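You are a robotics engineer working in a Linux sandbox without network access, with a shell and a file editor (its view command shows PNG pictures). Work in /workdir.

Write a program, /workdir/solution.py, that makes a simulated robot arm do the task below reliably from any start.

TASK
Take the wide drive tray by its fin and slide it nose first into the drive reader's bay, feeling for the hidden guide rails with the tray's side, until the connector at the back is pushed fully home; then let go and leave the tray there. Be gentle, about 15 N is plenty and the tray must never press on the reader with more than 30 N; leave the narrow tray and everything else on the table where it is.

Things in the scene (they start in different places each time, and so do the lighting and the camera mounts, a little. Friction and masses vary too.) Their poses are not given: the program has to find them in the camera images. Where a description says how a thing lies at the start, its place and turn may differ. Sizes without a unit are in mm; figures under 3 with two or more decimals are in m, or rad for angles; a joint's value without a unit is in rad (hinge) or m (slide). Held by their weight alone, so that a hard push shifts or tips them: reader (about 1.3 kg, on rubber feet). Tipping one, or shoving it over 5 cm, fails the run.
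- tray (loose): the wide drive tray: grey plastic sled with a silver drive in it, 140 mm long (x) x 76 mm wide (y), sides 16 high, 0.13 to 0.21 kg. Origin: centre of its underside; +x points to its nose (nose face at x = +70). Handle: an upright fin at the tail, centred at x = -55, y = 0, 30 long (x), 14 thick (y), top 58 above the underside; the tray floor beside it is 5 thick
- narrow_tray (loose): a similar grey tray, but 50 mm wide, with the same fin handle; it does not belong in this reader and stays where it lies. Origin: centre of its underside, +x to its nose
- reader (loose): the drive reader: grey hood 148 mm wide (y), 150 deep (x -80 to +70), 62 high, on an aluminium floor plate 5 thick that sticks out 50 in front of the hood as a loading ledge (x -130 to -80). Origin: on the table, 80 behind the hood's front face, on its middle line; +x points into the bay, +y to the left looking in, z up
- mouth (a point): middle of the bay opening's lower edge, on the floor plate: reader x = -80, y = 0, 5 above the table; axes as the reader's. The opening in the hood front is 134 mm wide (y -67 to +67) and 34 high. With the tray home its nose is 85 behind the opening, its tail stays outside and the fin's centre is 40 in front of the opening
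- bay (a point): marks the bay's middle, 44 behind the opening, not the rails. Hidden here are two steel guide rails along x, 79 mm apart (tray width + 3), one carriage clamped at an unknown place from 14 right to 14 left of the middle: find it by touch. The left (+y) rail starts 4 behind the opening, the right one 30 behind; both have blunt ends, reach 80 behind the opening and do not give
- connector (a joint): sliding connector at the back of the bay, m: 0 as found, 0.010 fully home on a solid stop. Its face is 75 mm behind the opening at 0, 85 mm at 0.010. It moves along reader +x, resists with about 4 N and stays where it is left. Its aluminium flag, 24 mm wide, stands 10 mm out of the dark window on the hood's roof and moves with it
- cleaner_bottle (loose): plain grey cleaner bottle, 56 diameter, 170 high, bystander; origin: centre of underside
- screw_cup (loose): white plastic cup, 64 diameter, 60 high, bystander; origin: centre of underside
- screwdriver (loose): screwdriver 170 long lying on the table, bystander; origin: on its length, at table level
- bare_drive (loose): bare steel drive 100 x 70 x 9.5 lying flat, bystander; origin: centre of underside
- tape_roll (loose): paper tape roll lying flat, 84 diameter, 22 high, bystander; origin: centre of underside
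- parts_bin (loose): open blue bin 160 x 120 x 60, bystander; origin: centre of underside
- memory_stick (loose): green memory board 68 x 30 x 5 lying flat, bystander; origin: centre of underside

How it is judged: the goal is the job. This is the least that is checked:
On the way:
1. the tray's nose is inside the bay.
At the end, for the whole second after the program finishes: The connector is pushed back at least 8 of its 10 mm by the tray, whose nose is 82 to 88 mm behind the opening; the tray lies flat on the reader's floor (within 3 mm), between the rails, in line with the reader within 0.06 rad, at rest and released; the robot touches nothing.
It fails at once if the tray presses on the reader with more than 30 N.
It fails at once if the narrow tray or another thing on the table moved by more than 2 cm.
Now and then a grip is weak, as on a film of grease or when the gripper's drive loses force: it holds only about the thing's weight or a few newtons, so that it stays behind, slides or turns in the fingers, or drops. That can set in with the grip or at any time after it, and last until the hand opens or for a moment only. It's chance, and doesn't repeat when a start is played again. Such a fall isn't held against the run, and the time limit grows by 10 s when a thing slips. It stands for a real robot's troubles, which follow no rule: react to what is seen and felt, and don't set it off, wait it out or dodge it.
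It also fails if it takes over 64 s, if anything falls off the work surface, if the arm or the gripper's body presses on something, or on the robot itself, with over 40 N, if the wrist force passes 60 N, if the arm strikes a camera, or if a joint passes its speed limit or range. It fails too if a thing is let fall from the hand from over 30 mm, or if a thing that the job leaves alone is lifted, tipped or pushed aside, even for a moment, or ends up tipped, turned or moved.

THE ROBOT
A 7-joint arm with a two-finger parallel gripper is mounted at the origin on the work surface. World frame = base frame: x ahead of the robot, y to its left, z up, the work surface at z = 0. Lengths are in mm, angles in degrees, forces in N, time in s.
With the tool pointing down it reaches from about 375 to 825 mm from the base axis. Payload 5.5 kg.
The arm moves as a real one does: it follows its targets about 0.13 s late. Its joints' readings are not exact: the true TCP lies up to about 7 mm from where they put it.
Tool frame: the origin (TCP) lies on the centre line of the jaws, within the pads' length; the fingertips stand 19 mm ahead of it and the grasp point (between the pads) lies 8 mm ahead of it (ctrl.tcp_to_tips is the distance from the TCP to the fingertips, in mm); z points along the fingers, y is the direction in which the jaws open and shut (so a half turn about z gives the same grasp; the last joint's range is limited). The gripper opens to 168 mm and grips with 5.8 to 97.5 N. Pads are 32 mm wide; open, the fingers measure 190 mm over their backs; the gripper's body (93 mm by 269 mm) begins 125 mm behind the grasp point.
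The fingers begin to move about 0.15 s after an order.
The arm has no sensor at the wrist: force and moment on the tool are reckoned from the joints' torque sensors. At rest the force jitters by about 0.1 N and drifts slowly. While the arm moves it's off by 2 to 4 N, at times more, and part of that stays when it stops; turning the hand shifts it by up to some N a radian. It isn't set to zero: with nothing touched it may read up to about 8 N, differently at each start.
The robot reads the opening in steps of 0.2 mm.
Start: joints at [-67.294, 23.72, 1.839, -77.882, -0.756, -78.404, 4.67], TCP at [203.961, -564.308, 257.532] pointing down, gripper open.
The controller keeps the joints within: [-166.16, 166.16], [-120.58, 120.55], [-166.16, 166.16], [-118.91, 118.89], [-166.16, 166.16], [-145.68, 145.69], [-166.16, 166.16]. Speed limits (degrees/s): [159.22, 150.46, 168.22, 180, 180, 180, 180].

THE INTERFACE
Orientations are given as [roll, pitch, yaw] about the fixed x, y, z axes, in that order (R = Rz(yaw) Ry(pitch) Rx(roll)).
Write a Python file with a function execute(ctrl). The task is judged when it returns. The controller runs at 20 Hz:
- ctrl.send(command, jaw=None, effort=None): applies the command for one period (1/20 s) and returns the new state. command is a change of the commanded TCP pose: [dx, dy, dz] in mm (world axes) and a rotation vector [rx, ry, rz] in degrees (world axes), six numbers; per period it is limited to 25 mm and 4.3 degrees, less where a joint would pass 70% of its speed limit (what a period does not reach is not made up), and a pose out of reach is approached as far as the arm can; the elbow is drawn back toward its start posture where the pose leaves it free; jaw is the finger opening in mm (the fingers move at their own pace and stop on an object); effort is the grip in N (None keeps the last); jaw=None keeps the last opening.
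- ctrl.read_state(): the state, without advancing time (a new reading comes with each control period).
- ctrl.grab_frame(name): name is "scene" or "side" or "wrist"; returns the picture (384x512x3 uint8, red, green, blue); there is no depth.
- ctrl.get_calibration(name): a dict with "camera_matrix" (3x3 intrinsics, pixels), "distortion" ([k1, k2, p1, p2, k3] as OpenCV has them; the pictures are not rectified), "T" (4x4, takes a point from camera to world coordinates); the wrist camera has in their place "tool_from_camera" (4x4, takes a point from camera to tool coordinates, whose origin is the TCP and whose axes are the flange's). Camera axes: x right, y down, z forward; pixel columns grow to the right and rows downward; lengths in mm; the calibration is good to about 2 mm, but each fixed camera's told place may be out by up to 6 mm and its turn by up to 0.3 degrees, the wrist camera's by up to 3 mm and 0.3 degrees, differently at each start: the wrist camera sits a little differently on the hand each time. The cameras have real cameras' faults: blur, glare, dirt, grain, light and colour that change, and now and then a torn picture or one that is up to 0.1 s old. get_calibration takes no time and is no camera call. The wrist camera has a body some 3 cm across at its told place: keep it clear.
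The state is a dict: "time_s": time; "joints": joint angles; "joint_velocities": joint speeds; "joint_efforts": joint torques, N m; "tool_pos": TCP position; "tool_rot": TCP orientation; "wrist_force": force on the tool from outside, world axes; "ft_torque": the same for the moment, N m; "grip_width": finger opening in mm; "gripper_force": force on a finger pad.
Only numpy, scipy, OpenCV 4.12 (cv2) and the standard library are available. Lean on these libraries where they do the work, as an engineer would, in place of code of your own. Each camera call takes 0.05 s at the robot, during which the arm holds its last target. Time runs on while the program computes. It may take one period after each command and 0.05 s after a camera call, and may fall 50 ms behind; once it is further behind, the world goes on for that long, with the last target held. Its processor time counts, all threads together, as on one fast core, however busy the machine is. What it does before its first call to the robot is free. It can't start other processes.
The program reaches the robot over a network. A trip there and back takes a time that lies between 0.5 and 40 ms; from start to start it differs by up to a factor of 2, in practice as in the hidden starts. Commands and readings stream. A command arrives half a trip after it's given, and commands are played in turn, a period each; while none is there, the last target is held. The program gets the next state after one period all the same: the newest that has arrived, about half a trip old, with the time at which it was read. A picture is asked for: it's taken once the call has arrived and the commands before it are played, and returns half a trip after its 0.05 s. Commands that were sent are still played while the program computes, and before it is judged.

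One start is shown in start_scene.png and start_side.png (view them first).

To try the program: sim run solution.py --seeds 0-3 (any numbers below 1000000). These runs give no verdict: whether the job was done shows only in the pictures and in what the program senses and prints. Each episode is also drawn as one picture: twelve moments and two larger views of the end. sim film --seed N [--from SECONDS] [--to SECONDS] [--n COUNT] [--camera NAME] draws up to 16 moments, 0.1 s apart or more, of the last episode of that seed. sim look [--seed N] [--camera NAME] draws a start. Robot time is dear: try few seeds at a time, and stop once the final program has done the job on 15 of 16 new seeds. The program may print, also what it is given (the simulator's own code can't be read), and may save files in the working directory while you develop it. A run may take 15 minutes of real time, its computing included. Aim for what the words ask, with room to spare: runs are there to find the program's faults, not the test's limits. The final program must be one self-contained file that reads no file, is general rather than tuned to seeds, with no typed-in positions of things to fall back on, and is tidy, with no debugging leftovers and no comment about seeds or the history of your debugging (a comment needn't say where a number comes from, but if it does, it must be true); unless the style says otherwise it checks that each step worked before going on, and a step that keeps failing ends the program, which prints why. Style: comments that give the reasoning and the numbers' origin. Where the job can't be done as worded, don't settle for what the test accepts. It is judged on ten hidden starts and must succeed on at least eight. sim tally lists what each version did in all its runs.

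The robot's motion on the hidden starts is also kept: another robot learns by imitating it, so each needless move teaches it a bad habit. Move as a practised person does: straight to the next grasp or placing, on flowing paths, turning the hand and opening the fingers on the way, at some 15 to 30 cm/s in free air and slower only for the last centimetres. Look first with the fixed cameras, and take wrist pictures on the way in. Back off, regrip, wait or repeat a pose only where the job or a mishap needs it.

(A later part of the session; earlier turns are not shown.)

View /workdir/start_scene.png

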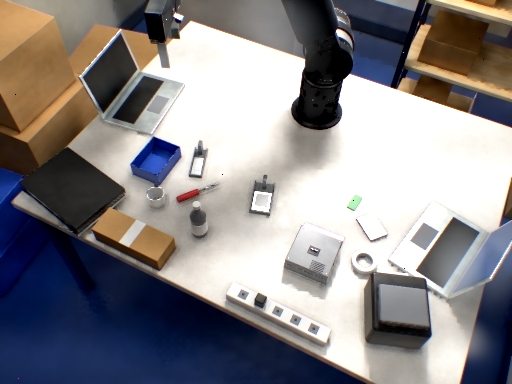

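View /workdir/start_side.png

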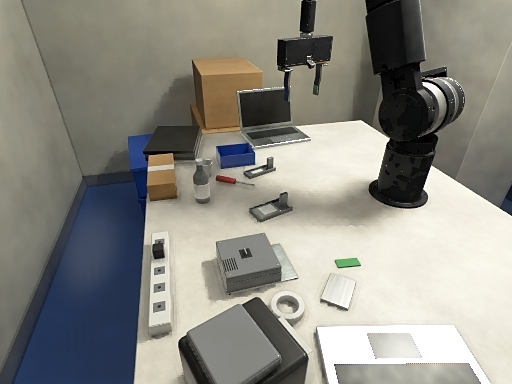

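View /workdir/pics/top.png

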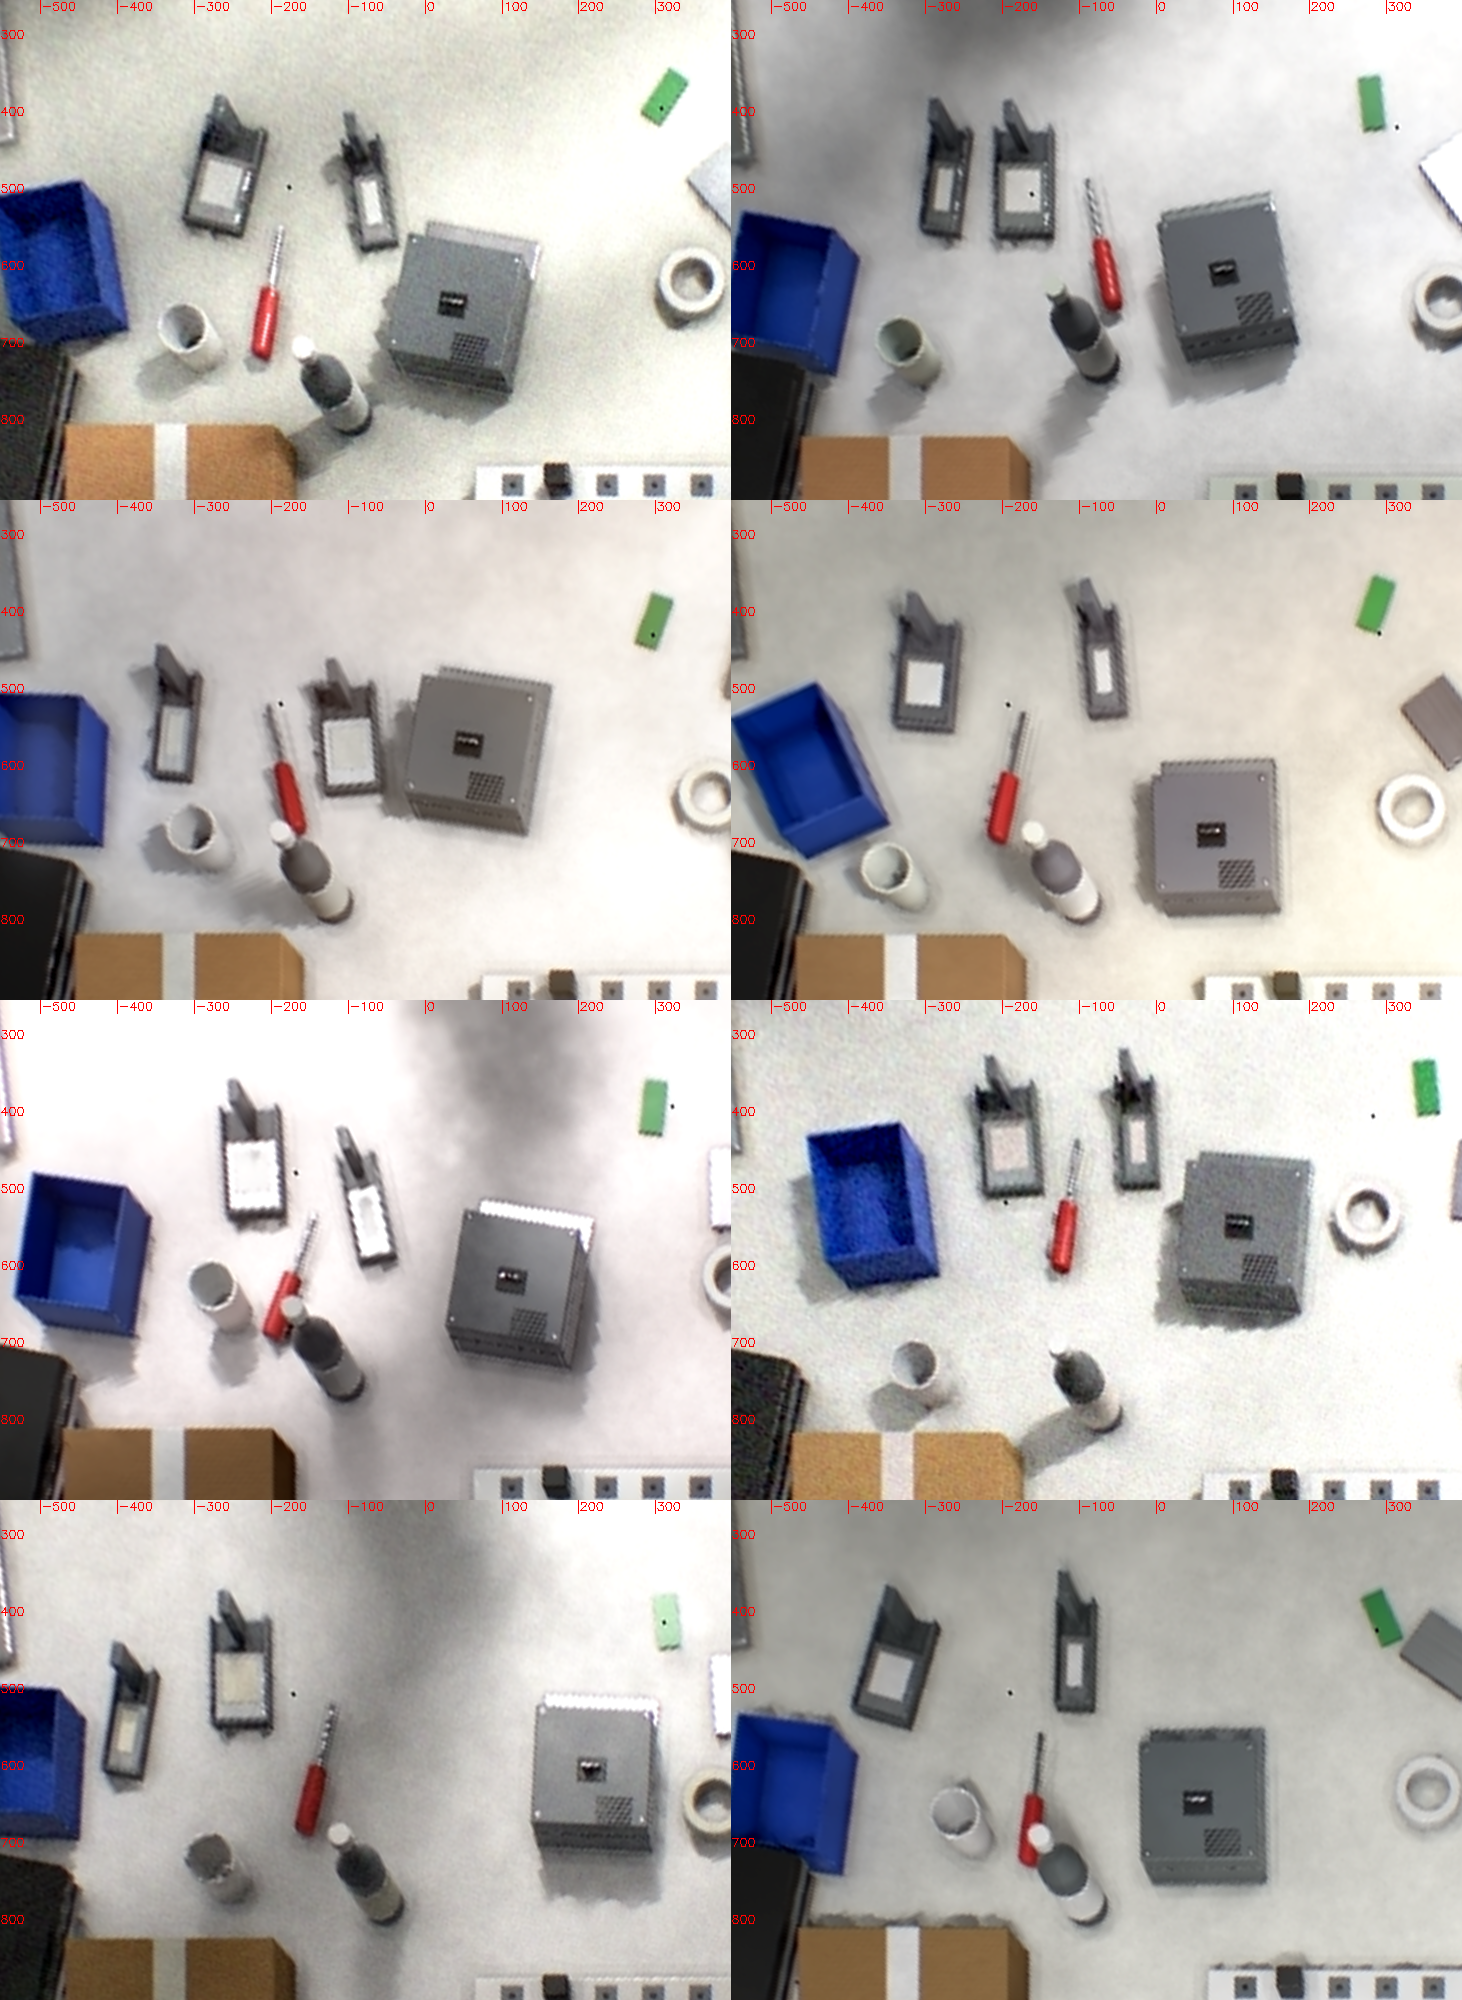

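```bash
cd /workdir; cat > dev/explore.py <<'E'
import numpy as np, cv2, pickle
from scipy.spatial.transform import Rotation as Ro
def execute(ctrl):
    s=ctrl.read_state(); log=[]; pics=[]
    P=[s['tool_pos'].copy()]; R=[Ro.from_euler('xyz',s['tool_rot'],degrees=True)]
    def go(p,yaw,T,jaw=None):
        p0=P[0].copy(); r0=R[0]; r1=Ro.from_euler('xyz',[180,0,yaw],degrees=True); rv=(r1*r0.inv()).as_rotvec(degrees=True)
        n=int(T*20); u0=0
        for i in range(1,n+1):
            t=i/n; u=t*t*(3-2*t)
            s=ctrl.send(list((np.array(p)-p0)*(u-u0))+list(rv*(u-u0)),jaw=jaw); log.append((p0+(np.array(p)-p0)*u,s)); u0=u
        P[0]=np.array(p,float); R[0]=r1
    def hold(n):
        for i in range(n): log.append((P[0].copy(),ctrl.send([0]*6)))
    def pic():
        hold(8); pics.append((ctrl.grab_frame('wrist'),ctrl.read_state())); print(np.round(P[0]),np.round(pics[-1][1]['tool_pos'],1),np.round(pics[-1][1]['tool_rot'],2),np.round(pics[-1][1]['joints'],1),np.round(pics[-1][1]['wrist_force'],1))
    go([430,-300,160],0,2,60); pic()
    go([430,-300,90],0,1); pic()
    go([430,-70,90],0,1.5); pic()
    go([480,100,90],0,1.5); pic()
    go([620,100,110],0,1.5); pic()
    go([520,100,50],0,1.5); pic()
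    go([520,130,50],0,3); hold(10)
    go([520,100,50],0,1.5); hold(10)
    go([560,100,50],0,2); hold(10)
    go([400,100,50],0,1.5); pic()
    go([320,100,50],0,1.5); pic()
    pickle.dump((log,pics,ctrl.get_calibration('wrist')),open('/workdir/data/ex.pkl','wb'))
E
sim run dev/explore.py --seeds 3-3; python - <<'E'
import pickle,cv2,numpy as np
log,pics,c=pickle.load(open('data/ex.pkl','rb'))
ims=[cv2.resize(p[0][:290,:,::-1],None,fx=1.7,fy=1.7,interpolation=cv2.INTER_CUBIC) for p in pics]
cv2.imwrite('pics/ex.png',np.vstack([np.hstack(ims[i:i+2]) for i in (0,2,4,6)]))
E
python -c "import matplotlib"
```

View /workdir/pics/ex.png

```text
seed 3: ran (25.06 s)
  peaks (forces smoothed over 0.04 s; joint_speed as a share of its limit): {'wrist_N': 1.52, 'joint_speed': 0.24}
  printed:
    [ 430. -300.  160.] [ 429.1 -300.6  160.3] [ 1.7997e+02  1.0000e-02 -1.0000e-02] [ -38.    17.3    9.6 -101.2   -3.3  -61.8  -27.2] [-0.7  0.1 -1.2]
    [ 430. -300.   90.] [ 428.6 -299.5   90. ] [-1.7995e+02  3.0000e-02 -0.0000e+00] [ -33.1   23.2    3.7 -104.3   -1.8  -52.6  -28.7] [-0.8 -0.1  0.5]
    [430. -70.  90.] [428.6 -71.   90.8] [ 1.8e+02 -6.0e-02 -1.9e-01] [  -2.7   15.3   -1.3 -116.2    0.5  -48.4   -4. ] [ 1.1  0.1 -0. ]
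    [480. 100.  90.] [480.3  99.1  90.7] [ 1.7995e+02 -9.0000e-02 -6.0000e-02] [ 1.680e+01  2.070e+01 -1.000e-01 -1.084e+02 -1.000e-01 -5.090e+01
      1.680e+01] [-0.7 -0.  -0.4]
    [620. 100. 110.] [620.   99.7 110.6] [-1.7998e+02 -5.0000e-02 -0.0000e+00] [ 11.5  32.9   2.3 -85.   -1.4 -62.   14.1] [-2.4  0.4 -0.3]
    [520. 100.  50.] [520.2  99.6  50.9] [-1.7999e+02 -1.0000e-01 -8.0000e-02] [  17.2   28.3   -2.2 -103.6    1.4  -48.1   14.3] [-0.2  0.4 -0.4]
    [400. 100.  50.] [400.2 100.7  50.9] [-1.7996e+02 -1.1000e-01  9.0000e-02] [  31.7   20.7  -13.8 -118.     7.2  -41.9   13.3] [ 0.7 -0.5  1.2]
    [320. 100.  50.] [320.1  99.7  50.2] [ 1.7995e+02 -7.0000e-02  4.0000e-02] [  66.7   34.6  -53.7 -118.8   39.2  -46.2  -11. ] [ 1.6  0.4 -0.1]
seed 3 drawn, picture: /workdir/pics/film_9_3.png
1 run
Traceback (most recent call last):
  File "<string>", line 1, in <module>
    import matplotlib
ModuleNotFoundError: No module named 'matplotlib'
```

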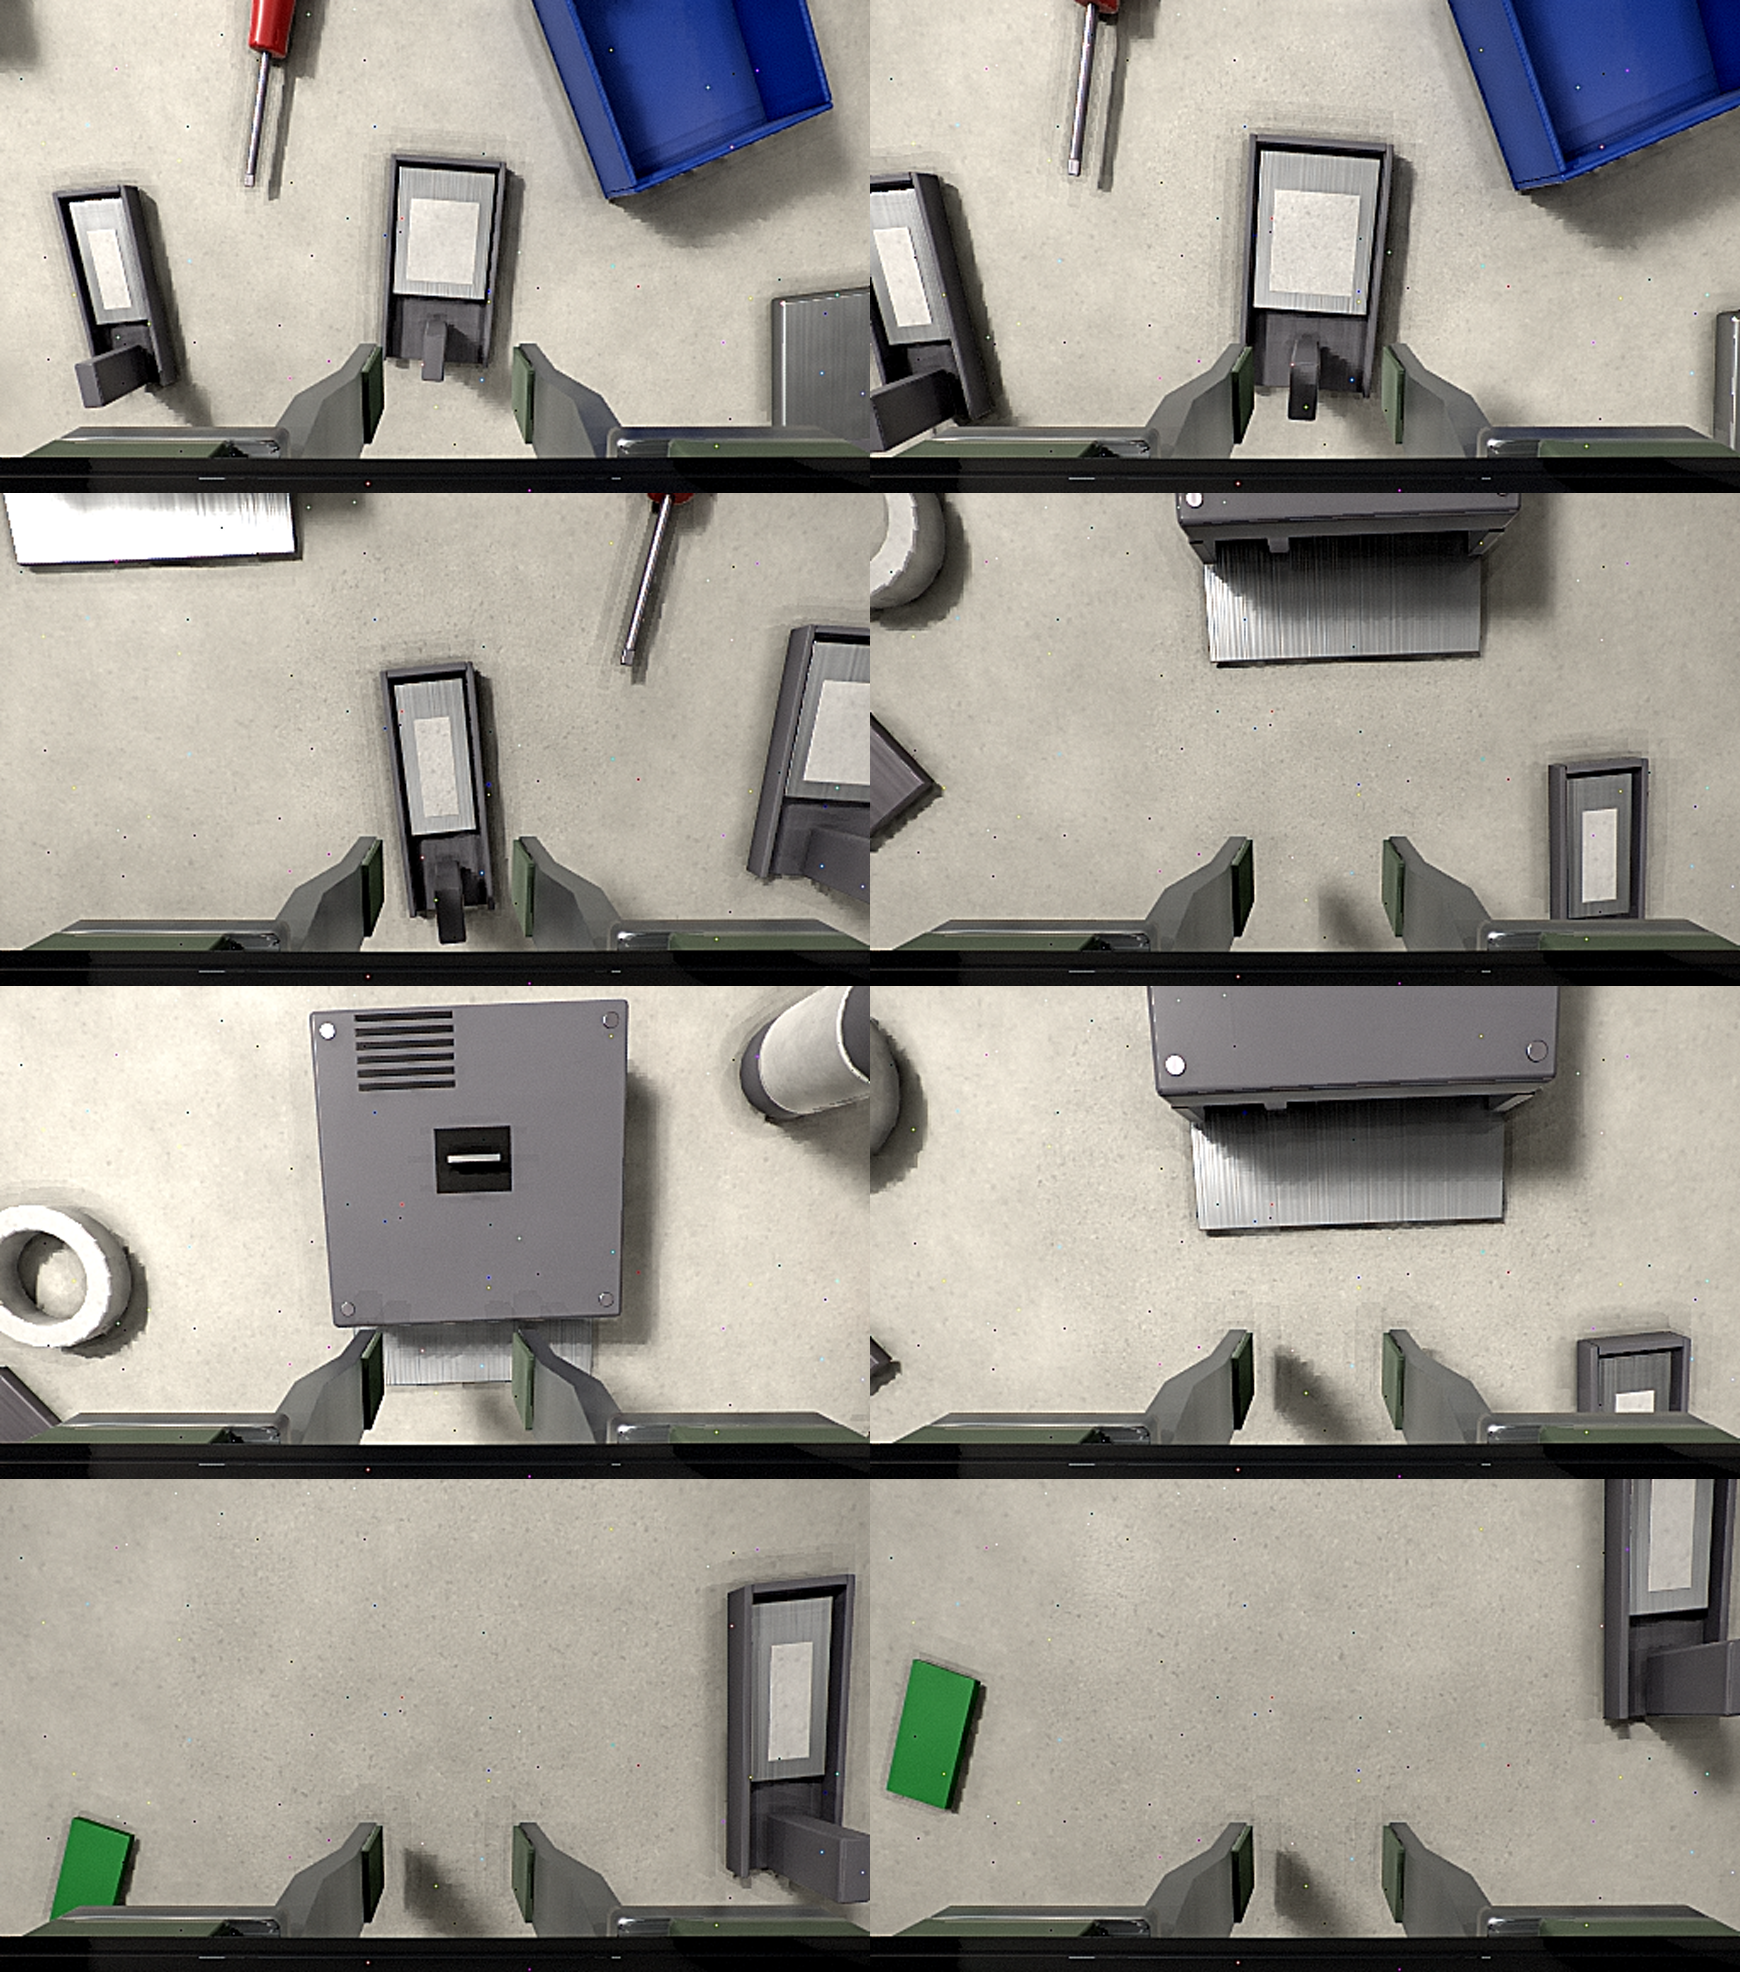

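```bash
cd /workdir; python - <<'E'
import pickle,cv2,numpy as np
np.set_printoptions(precision=2,suppress=True,linewidth=200)
log,pics,c=pickle.load(open('data/ex.pkl','rb'))
for i,(p,s) in enumerate(log):
    if i<50 and i%2==0 or 200<i<410 and i%2==0: print(i,round(s['time_s'],3),p,s['tool_pos']-p,s['tool_rot'][2].round(2),s['wrist_force'],s['ft_torque'],s['grip_width'])
from scipy.spatial.transform import Rotation as Ro
def top(k,z,x0,y0,sc=5,n=200):
    im,s=pics[k]; T=np.eye(4); T[:3,:3]=Ro.from_euler('xyz',s['tool_rot'],degrees=True).as_matrix(); T[:3,3]=s['tool_pos']; T=np.linalg.inv(T@c['tool_from_camera'])
    Y,X=np.meshgrid(y0+n/2-np.arange(n*sc)/sc,x0+n/2-np.arange(n*sc)/sc)
    Q=np.dstack([X,Y,X*0+z])@T[:3,:3].T+T[:3,3]
    uv=cv2.projectPoints(Q.reshape(-1,3),np.zeros(3),np.zeros(3),c['camera_matrix'],c['distortion'])[0].reshape(X.shape+(2,)).astype('f4')
    return cv2.remap(im[...,::-1].copy(),uv,None,cv2.INTER_CUBIC)
cv2.imwrite('pics/t.png',np.hstack([top(1,16,490,-300),top(4,62,715,100)]))
E
```

View /workdir/pics/t.png

```text
0 0.042 [ 204.33 -563.55  256.82] [-0.42 -0.49  0.18] -70.13 [1.54 0.67 1.55] [-0.02 -0.1   0.08] 167.62000000000003
2 0.142 [ 207.54 -559.81  255.45] [-3.62 -4.24  1.64] -70.12 [1.41 0.54 1.12] [-0.02 -0.1   0.04] 167.62000000000003
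4 0.242 [ 213.63 -552.69  252.83] [ -9.07 -10.3    4.49] -69.63 [ 0.   -0.2   2.08] [-0.12  0.02  0.02] 157.25
6 0.342 [ 222.26 -542.61  249.13] [-13.46 -14.7    5.75] -68.19 [ 0.45 -1.36  2.08] [-0.2   0.    0.05] 136.85
8 0.442 [ 233.1  -529.95  244.48] [-15.83 -17.56   6.72] -65.7 [ 0.31 -0.95  0.47] [-0.12  0.01  0.03] 115.09000000000002
10 0.542 [ 245.8  -515.12  239.03] [-17.38 -20.25   8.01] -62.5 [ 0.49 -1.52  1.39] [-0.17 -0.03  0.01] 93.33000000000001
12 0.642 [ 260.03 -498.5   232.92] [-19.33 -22.83   9.27] -58.79 [-0.22 -1.52  0.64] [-0.13  0.02 -0.01] 71.4
14 0.742 [ 275.45 -480.5   226.31] [-21.25 -25.02  10.23] -54.6 [ 0.7  -1.46 -0.28] [-0.09 -0.03  0.02] 61.370000000000005
16 0.842 [ 291.71 -461.5   219.33] [-22.64 -26.61  10.92] -50.0 [-0.29 -1.02  0.27] [-0.07  0.03 -0.02] 60.18000000000001
18 0.942 [ 308.48 -441.91  212.14] [-23.5  -27.61  11.41] -45.08 [-0.09 -0.99 -0.3 ] [-0.06  0.02 -0.03] 60.010000000000005
20 1.042 [ 325.43 -422.13  204.87] [-23.89 -28.03  11.68] -39.95 [ 0.11 -1.27 -0.16] [-0.08 -0.01 -0.02] 60.010000000000005
22 1.142 [ 342.2  -402.54  197.67] [-23.8  -27.88  11.72] -34.72 [ 0.55  0.03 -0.  ] [ 0.01 -0.04  0.01] 60.010000000000005
24 1.242 [ 358.46 -383.54  190.69] [-23.22 -27.14  11.53] -29.5 [-0.72 -0.48  1.27] [-0.07 -0.   -0.04] 60.010000000000005
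26 1.342 [ 373.88 -365.54  184.08] [-22.16 -25.81  11.11] -24.38 [-0.47 -0.56  0.78] [-0.05  0.01 -0.05] 60.010000000000005
28 1.442 [ 388.11 -348.92  177.97] [-20.61 -23.89  10.45] -19.48 [-0.29 -0.39  0.39] [-0.02  0.   -0.03] 60.010000000000005
30 1.542 [ 400.81 -334.09  172.52] [-18.54 -21.41   9.74] -14.9 [-0.78 -1.47 -0.35] [-0.07  0.02 -0.08] 60.010000000000005
32 1.642 [ 411.65 -321.43  167.87] [-15.77 -18.56   9.77] -10.75 [-1.82  0.21 -0.31] [ 0.05  0.11 -0.04] 60.010000000000005
34 1.742 [ 420.29 -311.35  164.17] [-12.38 -15.52   9.41] -7.13 [-1.51 -0.78  1.  ] [-0.03  0.06 -0.06] 60.010000000000005
36 1.842 [ 426.38 -304.23  161.56] [ -9.01 -11.63   7.09] -4.18 [-0.54 -1.01  0.4 ] [-0.03 -0.01 -0.07] 60.010000000000005
38 1.942 [ 429.58 -300.49  160.18] [-5.48 -6.91  3.99] -1.98 [-1.03 -1.06 -0.03] [-0.06  0.06 -0.05] 60.010000000000005
40 2.042 [ 430. -300.  160.] [-0.71 -1.1   1.35] -0.45 [ 0.21 -0.44 -0.81] [ 0.01 -0.04 -0.06] 60.010000000000005
42 2.142 [ 430. -300.  160.] [ 0.43  1.29 -0.06] 0.2 [ 0.15 -0.73 -0.67] [ 0.   -0.02 -0.06] 60.010000000000005
44 2.242 [ 430. -300.  160.] [-1.92  0.3  -0.67] 0.16 [-0.72  0.24 -0.9 ] [0.02 0.09 0.01] 60.010000000000005
46 2.342 [ 430. -300.  160.] [-2.14 -0.47 -0.33] 0.01 [-0.76  0.18 -0.74] [0.02 0.07 0.01] 60.010000000000005
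48 2.508 [ 430.   -300.    159.49] [-0.6  -0.59  0.85] -0.0 [-0.84 -0.   -1.25] [ 0.01  0.11 -0.01] 60.010000000000005
202 10.492 [579.94 100.    85.96] [13.04 -0.45  8.29] 0.07 [-0.68  0.17  1.12] [ 0.03 -0.01 -0.  ] 60.010000000000005
204 10.592 [570. 100.  80.] [13.74 -0.27  9.03] 0.12 [-0.08  1.06  0.63] [ 0.08 -0.02  0.04] 60.010000000000005
206 10.692 [560.06 100.    74.04] [13.82 -0.27  9.16] 0.17 [0.49 0.05 0.05] [ 0.03 -0.03  0.  ] 60.010000000000005
208 10.792 [550.47 100.    68.28] [13.39 -0.28  8.94] 0.17 [0.61 0.21 0.54] [ 0.02 -0.07  0.02] 60.010000000000005
210 10.892 [541.6  100.    62.96] [12.47 -0.28  8.46] 0.17 [0.34 0.39 0.99] [ 0.03 -0.06  0.02] 60.010000000000005
212 10.992 [533.79 100.    58.28] [11.18 -0.22  7.66] 0.13 [0.47 0.54 0.89] [ 0.05 -0.07  0.03] 60.010000000000005
214 11.092 [527.41 100.    54.44] [ 9.45 -0.2   6.52] 0.09 [0.59 0.24 0.44] [ 0.03 -0.06  0.02] 60.010000000000005
216 11.192 [522.8  100.    51.68] [ 7.16 -0.22  5.04] 0.06 [0.4  0.62 0.63] [ 0.06 -0.04  0.03] 60.010000000000005
218 11.292 [520.33 100.    50.2 ] [ 4.34 -0.23  3.29] 0.04 [-0.2   0.16 -0.16] [0.02 0.03 0.02] 60.010000000000005
220 11.392 [520. 100.  50.] [ 1.36 -0.24  1.48] 0.03 [-0.17  0.01 -0.02] [0.03 0.01 0.02] 60.010000000000005
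222 11.492 [520. 100.  50.] [ 0.32 -0.22  0.77] -0.0 [-0.23  0.29 -0.45] [0.05 0.03 0.01] 60.010000000000005
224 11.592 [520. 100.  50.] [ 0.46 -0.21  0.8 ] -0.05 [-0.08  0.33 -0.25] [0.05 0.01 0.  ] 60.010000000000005
226 11.692 [520. 100.  50.] [ 0.36 -0.32  0.86] -0.11 [-0.11  0.46 -0.32] [0.04 0.02 0.02] 60.010000000000005
228 11.858 [520.   100.02  50.  ] [ 0.14 -0.4   0.96] -0.07 [-0.15  0.36 -0.55] [0.05 0.03 0.01] 60.010000000000005
230 11.958 [520.   100.22  50.  ] [ 0.05 -0.52  0.99] -0.04 [-0.03  0.51 -0.54] [0.05 0.02 0.03] 60.010000000000005
232 12.058 [520.   100.59  50.  ] [-0.08 -0.76  1.02] -0.03 [-0.12  0.33 -0.44] [0.04 0.02 0.02] 60.010000000000005
234 12.158 [520.   101.13  50.  ] [-0.25 -1.09  1.08] -0.03 [-0.05  0.27 -0.72] [0.06 0.04 0.02] 60.010000000000005
236 12.258 [520.   101.82  50.  ] [-0.45 -1.35  1.09] -0.01 [ 0.07  0.04 -0.4 ] [0.02 0.02 0.  ] 60.010000000000005
238 12.358 [520.   102.66  50.  ] [-0.71 -1.59  0.75] 0.03 [-0.33 -0.22 -0.61] [-0.01  0.06 -0.  ] 60.010000000000005
240 12.458 [520.   103.61  50.  ] [-0.26 -1.64  0.56] 0.09 [-0.66 -0.48 -0.6 ] [-0.    0.06 -0.02] 60.010000000000005
242 12.558 [520.   104.69  50.  ] [ 0.18 -1.69  0.48] 0.07 [-0.97 -0.23 -0.66] [ 0.    0.09 -0.03] 60.010000000000005
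244 12.658 [520.   105.86  50.  ] [ 0.44 -1.77  0.46] 0.05 [-1.01 -0.55 -1.05] [-0.01  0.11 -0.04] 60.010000000000005
246 12.758 [520.   107.12  50.  ] [ 0.66 -1.84  0.48] 0.03 [-1.37 -0.74 -0.97] [-0.02  0.13 -0.04] 60.010000000000005
248 12.858 [520.   108.45  50.  ] [ 0.86 -1.89  0.51] 0.02 [-1.53 -0.51 -0.71] [-0.01  0.13 -0.04] 60.010000000000005
250 12.958 [520.   109.85  50.  ] [ 1.04 -1.94  0.52] 0.01 [-1.33 -0.64 -0.98] [-0.02  0.14 -0.04] 60.010000000000005
252 13.058 [520.   111.28  50.  ] [ 0.65 -2.11  0.53] 0.01 [-1.32 -0.43 -1.18] [-0.    0.14 -0.02] 60.010000000000005
254 13.158 [520.   112.76  50.  ] [ 0.41 -2.23  0.52] 0.0 [-1.28 -0.54 -1.13] [ 0.    0.13 -0.04] 60.010000000000005
256 13.258 [520.   114.25  50.  ] [ 0.28 -2.3   0.52] 0.0 [-1.31 -0.86 -1.12] [-0.04  0.12 -0.04] 60.010000000000005
258 13.358 [520.   115.75  50.  ] [ 0.2  -2.34  0.53] 0.0 [-1.09 -0.54 -1.38] [-0.    0.13 -0.03] 60.010000000000005
260 13.458 [520.   117.24  50.  ] [ 0.14 -2.35  0.53] 0.0 [-1.13 -0.57 -1.07] [-0.02  0.12 -0.04] 60.010000000000005
262 13.558 [520.   118.72  50.  ] [ 0.11 -2.34  0.53] 0.0 [-0.93 -0.18 -1.08] [ 0.01  0.1  -0.02] 60.010000000000005
264 13.658 [520.   120.15  50.  ] [ 0.09 -2.3   0.53] -0.0 [-0.54 -0.12 -0.95] [ 0.02  0.07 -0.01] 60.010000000000005
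266 13.758 [520.   121.55  50.  ] [ 0.07 -2.25  0.53] -0.0 [-1.09 -0.33 -0.94] [ 0.    0.11 -0.03] 60.010000000000005
268 13.858 [520.   122.88  50.  ] [ 0.07 -2.17  0.53] -0.0 [-0.81 -0.43 -0.79] [ 0.    0.09 -0.02] 60.010000000000005
270 13.958 [520.   124.14  50.  ] [ 0.06 -2.08  0.53] -0.0 [-0.84 -0.22 -0.39] [ 0.    0.07 -0.02] 60.010000000000005
272 14.058 [520.   125.31  50.  ] [ 0.06 -1.96  0.53] -0.0 [-1.1  -0.08 -0.47] [ 0.01  0.1  -0.01] 60.010000000000005
274 14.158 [520.   126.39  50.  ] [ 0.05 -1.83  0.53] -0.0 [-1.09  0.3  -0.48] [ 0.04  0.11 -0.  ] 60.010000000000005
276 14.258 [520.   127.34  50.  ] [ 0.05 -1.68  0.53] -0.0 [-0.99  0.12 -0.61] [ 0.04  0.08 -0.01] 60.010000000000005
278 14.358 [520.   128.18  50.  ] [ 0.05 -1.5   0.53] -0.0 [-0.87  0.03 -0.58] [ 0.02  0.07 -0.02] 60.010000000000005
280 14.458 [520.   128.87  50.  ] [ 0.05 -1.31  0.53] -0.0 [-0.82 -0.25 -0.65] [ 0.01  0.08 -0.01] 60.010000000000005
282 14.558 [520.   129.41  50.  ] [ 0.05 -1.1   0.53] -0.0 [-1.14 -0.08 -0.78] [ 0.03  0.09 -0.01] 60.010000000000005
284 14.658 [520.   129.78  50.  ] [ 0.05 -0.87  0.53] -0.0 [-1.48  0.03 -0.8 ] [ 0.03  0.13 -0.02] 60.010000000000005
286 14.758 [520.   129.98  50.  ] [ 0.05 -0.63  0.53] -0.0 [-1.62  0.07 -0.83] [ 0.04  0.15 -0.01] 60.010000000000005
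288 14.858 [520. 130.  50.] [ 0.05 -0.39  0.53] -0.0 [-1.42 -0.13 -0.85] [ 0.03  0.12 -0.01] 60.010000000000005
290 14.958 [520. 130.  50.] [ 0.05 -0.29  0.53] -0.01 [-1.56  0.05 -0.72] [ 0.04  0.14 -0.02] 60.010000000000005
292 15.058 [520. 130.  50.] [ 0.05 -0.3   0.53] -0.02 [-1.64 -0.07 -0.7 ] [ 0.02  0.13 -0.02] 60.010000000000005
294 15.158 [520. 130.  50.] [ 0.06 -0.32  0.53] -0.03 [-1.6  -0.13 -0.85] [ 0.02  0.14 -0.02] 60.010000000000005
296 15.258 [520. 130.  50.] [ 0.05 -0.3   0.53] -0.05 [-1.6  -0.08 -0.8 ] [ 0.01  0.14 -0.02] 60.010000000000005
298 15.358 [520.  129.9  50. ] [ 0.05 -0.19  0.53] -0.06 [-1.63 -0.1  -0.7 ] [ 0.02  0.14 -0.02] 60.010000000000005
300 15.458 [520.   129.16  50.  ] [0.05 0.52 0.53] -0.07 [-1.54  0.02 -0.85] [ 0.03  0.14 -0.03] 60.010000000000005
302 15.558 [520.   127.78  50.  ] [0.04 1.69 0.54] -0.02 [-1.42  0.02 -0.85] [ 0.03  0.13 -0.02] 60.010000000000005
304 15.658 [520.   125.86  50.  ] [0.04 3.33 0.58] 0.08 [-1.3   0.31 -0.58] [0.06 0.1  0.01] 60.010000000000005
306 15.758 [520.   123.52  50.  ] [0.09 5.13 0.62] 0.21 [-0.8   1.09 -0.74] [0.12 0.08 0.02] 60.010000000000005
308 15.858 [520.   120.86  50.  ] [0.51 5.72 0.66] 0.21 [-1.    1.59 -0.46] [0.14 0.09 0.05] 60.010000000000005
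310 15.958 [520.   117.98  50.  ] [0.59 5.17 0.45] 0.13 [-0.38  1.71  0.7 ] [ 0.14 -0.01  0.06] 60.010000000000005
312 16.058 [520. 115.  50.] [-0.61  4.19 -0.35] 0.05 [-0.48  1.3  -0.23] [0.11 0.03 0.06] 60.010000000000005
314 16.158 [520.   112.02  50.  ] [-1.55  3.56 -0.75] 0.01 [-0.81  1.16 -0.29] [0.09 0.05 0.04] 60.010000000000005
316 16.258 [520.   109.14  50.  ] [-1.08  3.47 -0.33] -0.01 [-1.21  1.54  0.51] [0.11 0.06 0.06] 60.010000000000005
318 16.358 [520.   106.48  50.  ] [-0.48  3.37  0.22] -0.01 [-1.1   1.17  0.17] [0.1  0.06 0.03] 60.010000000000005
320 16.458 [520.   104.14  50.  ] [-0.21  3.05  0.49] -0.01 [-1.34  1.06  0.42] [0.07 0.08 0.04] 60.010000000000005
322 16.558 [520.   102.22  50.  ] [-0.11  2.53  0.54] -0.01 [-1.43  1.25 -0.08] [0.1  0.09 0.04] 60.010000000000005
324 16.658 [520.   100.84  50.  ] [-0.07  1.84  0.52] -0.01 [-1.64  1.34 -0.03] [0.1  0.1  0.04] 60.010000000000005
326 16.758 [520.  100.1  50. ] [-0.03  1.    0.51] -0.01 [-1.88  1.22 -0.15] [0.09 0.13 0.04] 60.010000000000005
328 16.858 [520. 100.  50.] [0.01 0.1  0.52] -0.02 [-2.06  1.21 -0.24] [0.11 0.15 0.04] 60.010000000000005
330 16.958 [520. 100.  50.] [ 0.03 -0.23  0.53] -0.01 [-2.03  1.41 -0.08] [0.11 0.14 0.04] 60.010000000000005
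332 17.058 [520. 100.  50.] [ 0.04 -0.25  0.53] -0.0 [-1.98  1.5  -0.2 ] [0.12 0.16 0.03] 60.010000000000005
334 17.158 [520. 100.  50.] [ 0.04 -0.32  0.54] -0.01 [-1.92  1.54 -0.04] [0.12 0.13 0.05] 60.010000000000005
336 17.258 [520. 100.  50.] [ 0.04 -0.4   0.55] -0.02 [-1.89  1.62 -0.02] [0.14 0.13 0.05] 60.010000000000005
338 17.358 [520.07 100.    50.  ] [-0.04 -0.47  0.56] -0.02 [-1.95  1.66  0.  ] [0.12 0.13 0.03] 60.010000000000005
340 17.458 [520.64 100.    50.  ] [-0.61 -0.52  0.57] -0.03 [-1.96  1.69  0.02] [0.12 0.13 0.04] 60.010000000000005
342 17.558 [521.72 100.    50.  ] [-1.69 -0.52  0.57] -0.02 [-2.    1.74 -0.05] [0.13 0.12 0.05] 60.010000000000005
344 17.658 [523.25 100.    50.  ] [-3.15 -0.51  0.6 ] -0.0 [-2.56  1.68 -0.36] [0.15 0.2  0.05] 60.010000000000005
346 17.758 [525.16 100.    50.  ] [-2.69 -0.36  1.49] -0.03 [-2.34  1.21  0.14] [0.1  0.18 0.03] 60.010000000000005
348 17.858 [527.41 100.    50.  ] [-1.39 -0.4   1.99] -0.1 [-1.9   1.27  0.02] [0.11 0.13 0.03] 60.010000000000005
350 17.958 [529.93 100.    50.  ] [-2.3  -1.2   1.51] -0.18 [-2.15  1.31  0.57] [0.11 0.12 0.04] 60.010000000000005
352 18.058 [532.66 100.    50.  ] [-3.29 -1.63  0.89] -0.25 [-2.35  0.48  0.18] [0.03 0.16 0.01] 60.010000000000005
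354 18.158 [535.53 100.    50.  ] [-3.86 -0.8   0.54] -0.19 [-1.77  0.12  0.86] [ 0.03  0.09 -0.01] 60.010000000000005
356 18.258 [538.5 100.   50. ] [-4.02 -0.35  0.49] -0.1 [-1.45 -0.47  0.89] [-0.03  0.06 -0.04] 60.010000000000005
358 18.358 [541.5 100.   50. ] [-4.09 -0.28  0.52] -0.06 [-0.75 -0.26  1.  ] [-0.01  0.01 -0.02] 60.010000000000005
360 18.458 [544.47 100.    50.  ] [-4.09 -0.32  0.53] -0.04 [-0.8  -0.82  0.28] [-0.04  0.05 -0.05] 60.010000000000005
362 18.558 [547.34 100.    50.  ] [-4.02 -0.31  0.52] -0.03 [-0.79 -0.84  0.27] [-0.04  0.04 -0.05] 60.010000000000005
364 18.658 [550.07 100.    50.  ] [-3.85 -0.28  0.5 ] -0.02 [-0.8  -0.14  0.1 ] [ 0.02  0.05 -0.01] 60.010000000000005
366 18.758 [552.59 100.    50.  ] [-3.59 -0.28  0.5 ] -0.01 [-1.09  0.15 -0.08] [ 0.02  0.07 -0.01] 60.010000000000005
368 18.858 [554.84 100.    50.  ] [-3.25 -0.28  0.49] -0.01 [-0.86  0.63 -0.05] [0.06 0.07 0.02] 60.010000000000005
370 18.958 [556.75 100.    50.  ] [-2.81 -0.28  0.49] -0.01 [-0.92  0.29 -0.04] [ 0.02  0.05 -0.  ] 60.010000000000005
372 19.058 [558.28 100.    50.  ] [-2.3  -0.28  0.49] -0.01 [-1.07  0.02 -0.03] [ 0.02  0.07 -0.01] 60.010000000000005
374 19.158 [559.36 100.    50.  ] [-1.69 -0.28  0.49] -0.01 [-1.28  0.11 -0.15] [ 0.03  0.08 -0.01] 60.010000000000005
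376 19.258 [559.93 100.    50.  ] [-1.01 -0.28  0.49] -0.0 [-1.54  0.01  0.38] [ 0.01  0.08 -0.01] 60.010000000000005
378 19.358 [560. 100.  50.] [-0.31 -0.28  0.49] -0.0 [-1.54 -0.08  0.55] [ 0.01  0.07 -0.02] 60.010000000000005
380 19.458 [560. 100.  50.] [-0.05 -0.28  0.49] 0.01 [-1.55 -0.07  0.58] [ 0.01  0.08 -0.02] 60.010000000000005
382 19.558 [560. 100.  50.] [-0.05 -0.28  0.49] 0.02 [-1.58 -0.13  0.54] [ 0.01  0.09 -0.02] 60.010000000000005
384 19.658 [560. 100.  50.] [-0.02 -0.25  0.48] 0.03 [-1.62 -0.17  0.5 ] [ 0.01  0.07 -0.02] 60.010000000000005
386 19.758 [560. 100.  50.] [ 0.   -0.24  0.46] 0.03 [-1.49 -0.16  0.49] [ 0.    0.08 -0.02] 60.010000000000005
388 19.858 [559.48 100.    50.  ] [ 0.55 -0.25  0.45] 0.04 [-1.46 -0.09  0.55] [-0.    0.08 -0.02] 60.010000000000005
390 19.958 [555.52 100.    50.  ] [ 4.52 -0.24  0.44] 0.04 [-1.46 -0.16  0.68] [ 0.    0.08 -0.01] 60.010000000000005
392 20.058 [548.15 100.    50.  ] [ 9.8  -0.78 -0.24] 0.04 [0.81 0.86 0.69] [ 0.09 -0.14  0.01] 60.010000000000005
394 20.158 [537.93 100.    50.  ] [12.87 -1.32 -1.63] 0.06 [ 1.34 -0.18 -0.12] [ 0.02 -0.15  0.  ] 60.010000000000005
396 20.258 [525.44 100.    50.  ] [15.94 -1.03 -1.27] 0.09 [ 0.39 -0.95 -0.08] [-0.04 -0.05 -0.04] 60.010000000000005
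398 20.358 [511.24 100.    50.  ] [18.9  -0.97 -0.01] 0.06 [-0.32  0.6   0.19] [ 0.06 -0.01  0.01] 60.010000000000005
400 20.458 [495.91 100.    50.  ] [21.   -0.73  0.62] 0.09 [ 0.76  0.76 -1.26] [ 0.08 -0.    0.04] 60.010000000000005
402 20.558 [480. 100.  50.] [22.06 -0.48  0.66] 0.11 [ 1.34  0.52 -0.32] [ 0.06 -0.08  0.04] 60.010000000000005
404 20.658 [464.09 100.    50.  ] [22.25 -0.48  0.66] 0.12 [0.89 0.31 0.08] [ 0.04 -0.07  0.02] 60.010000000000005
406 20.758 [448.76 100.    50.  ] [21.67 -0.49  0.74] 0.12 [-0.02 -0.34  0.29] [ 0.   -0.01 -0.02] 60.010000000000005
408 20.858 [434.56 100.    50.  ] [20.28 -0.41  0.85] 0.13 [ 0.53  0.   -0.22] [ 0.04 -0.03  0.01] 60.010000000000005
```

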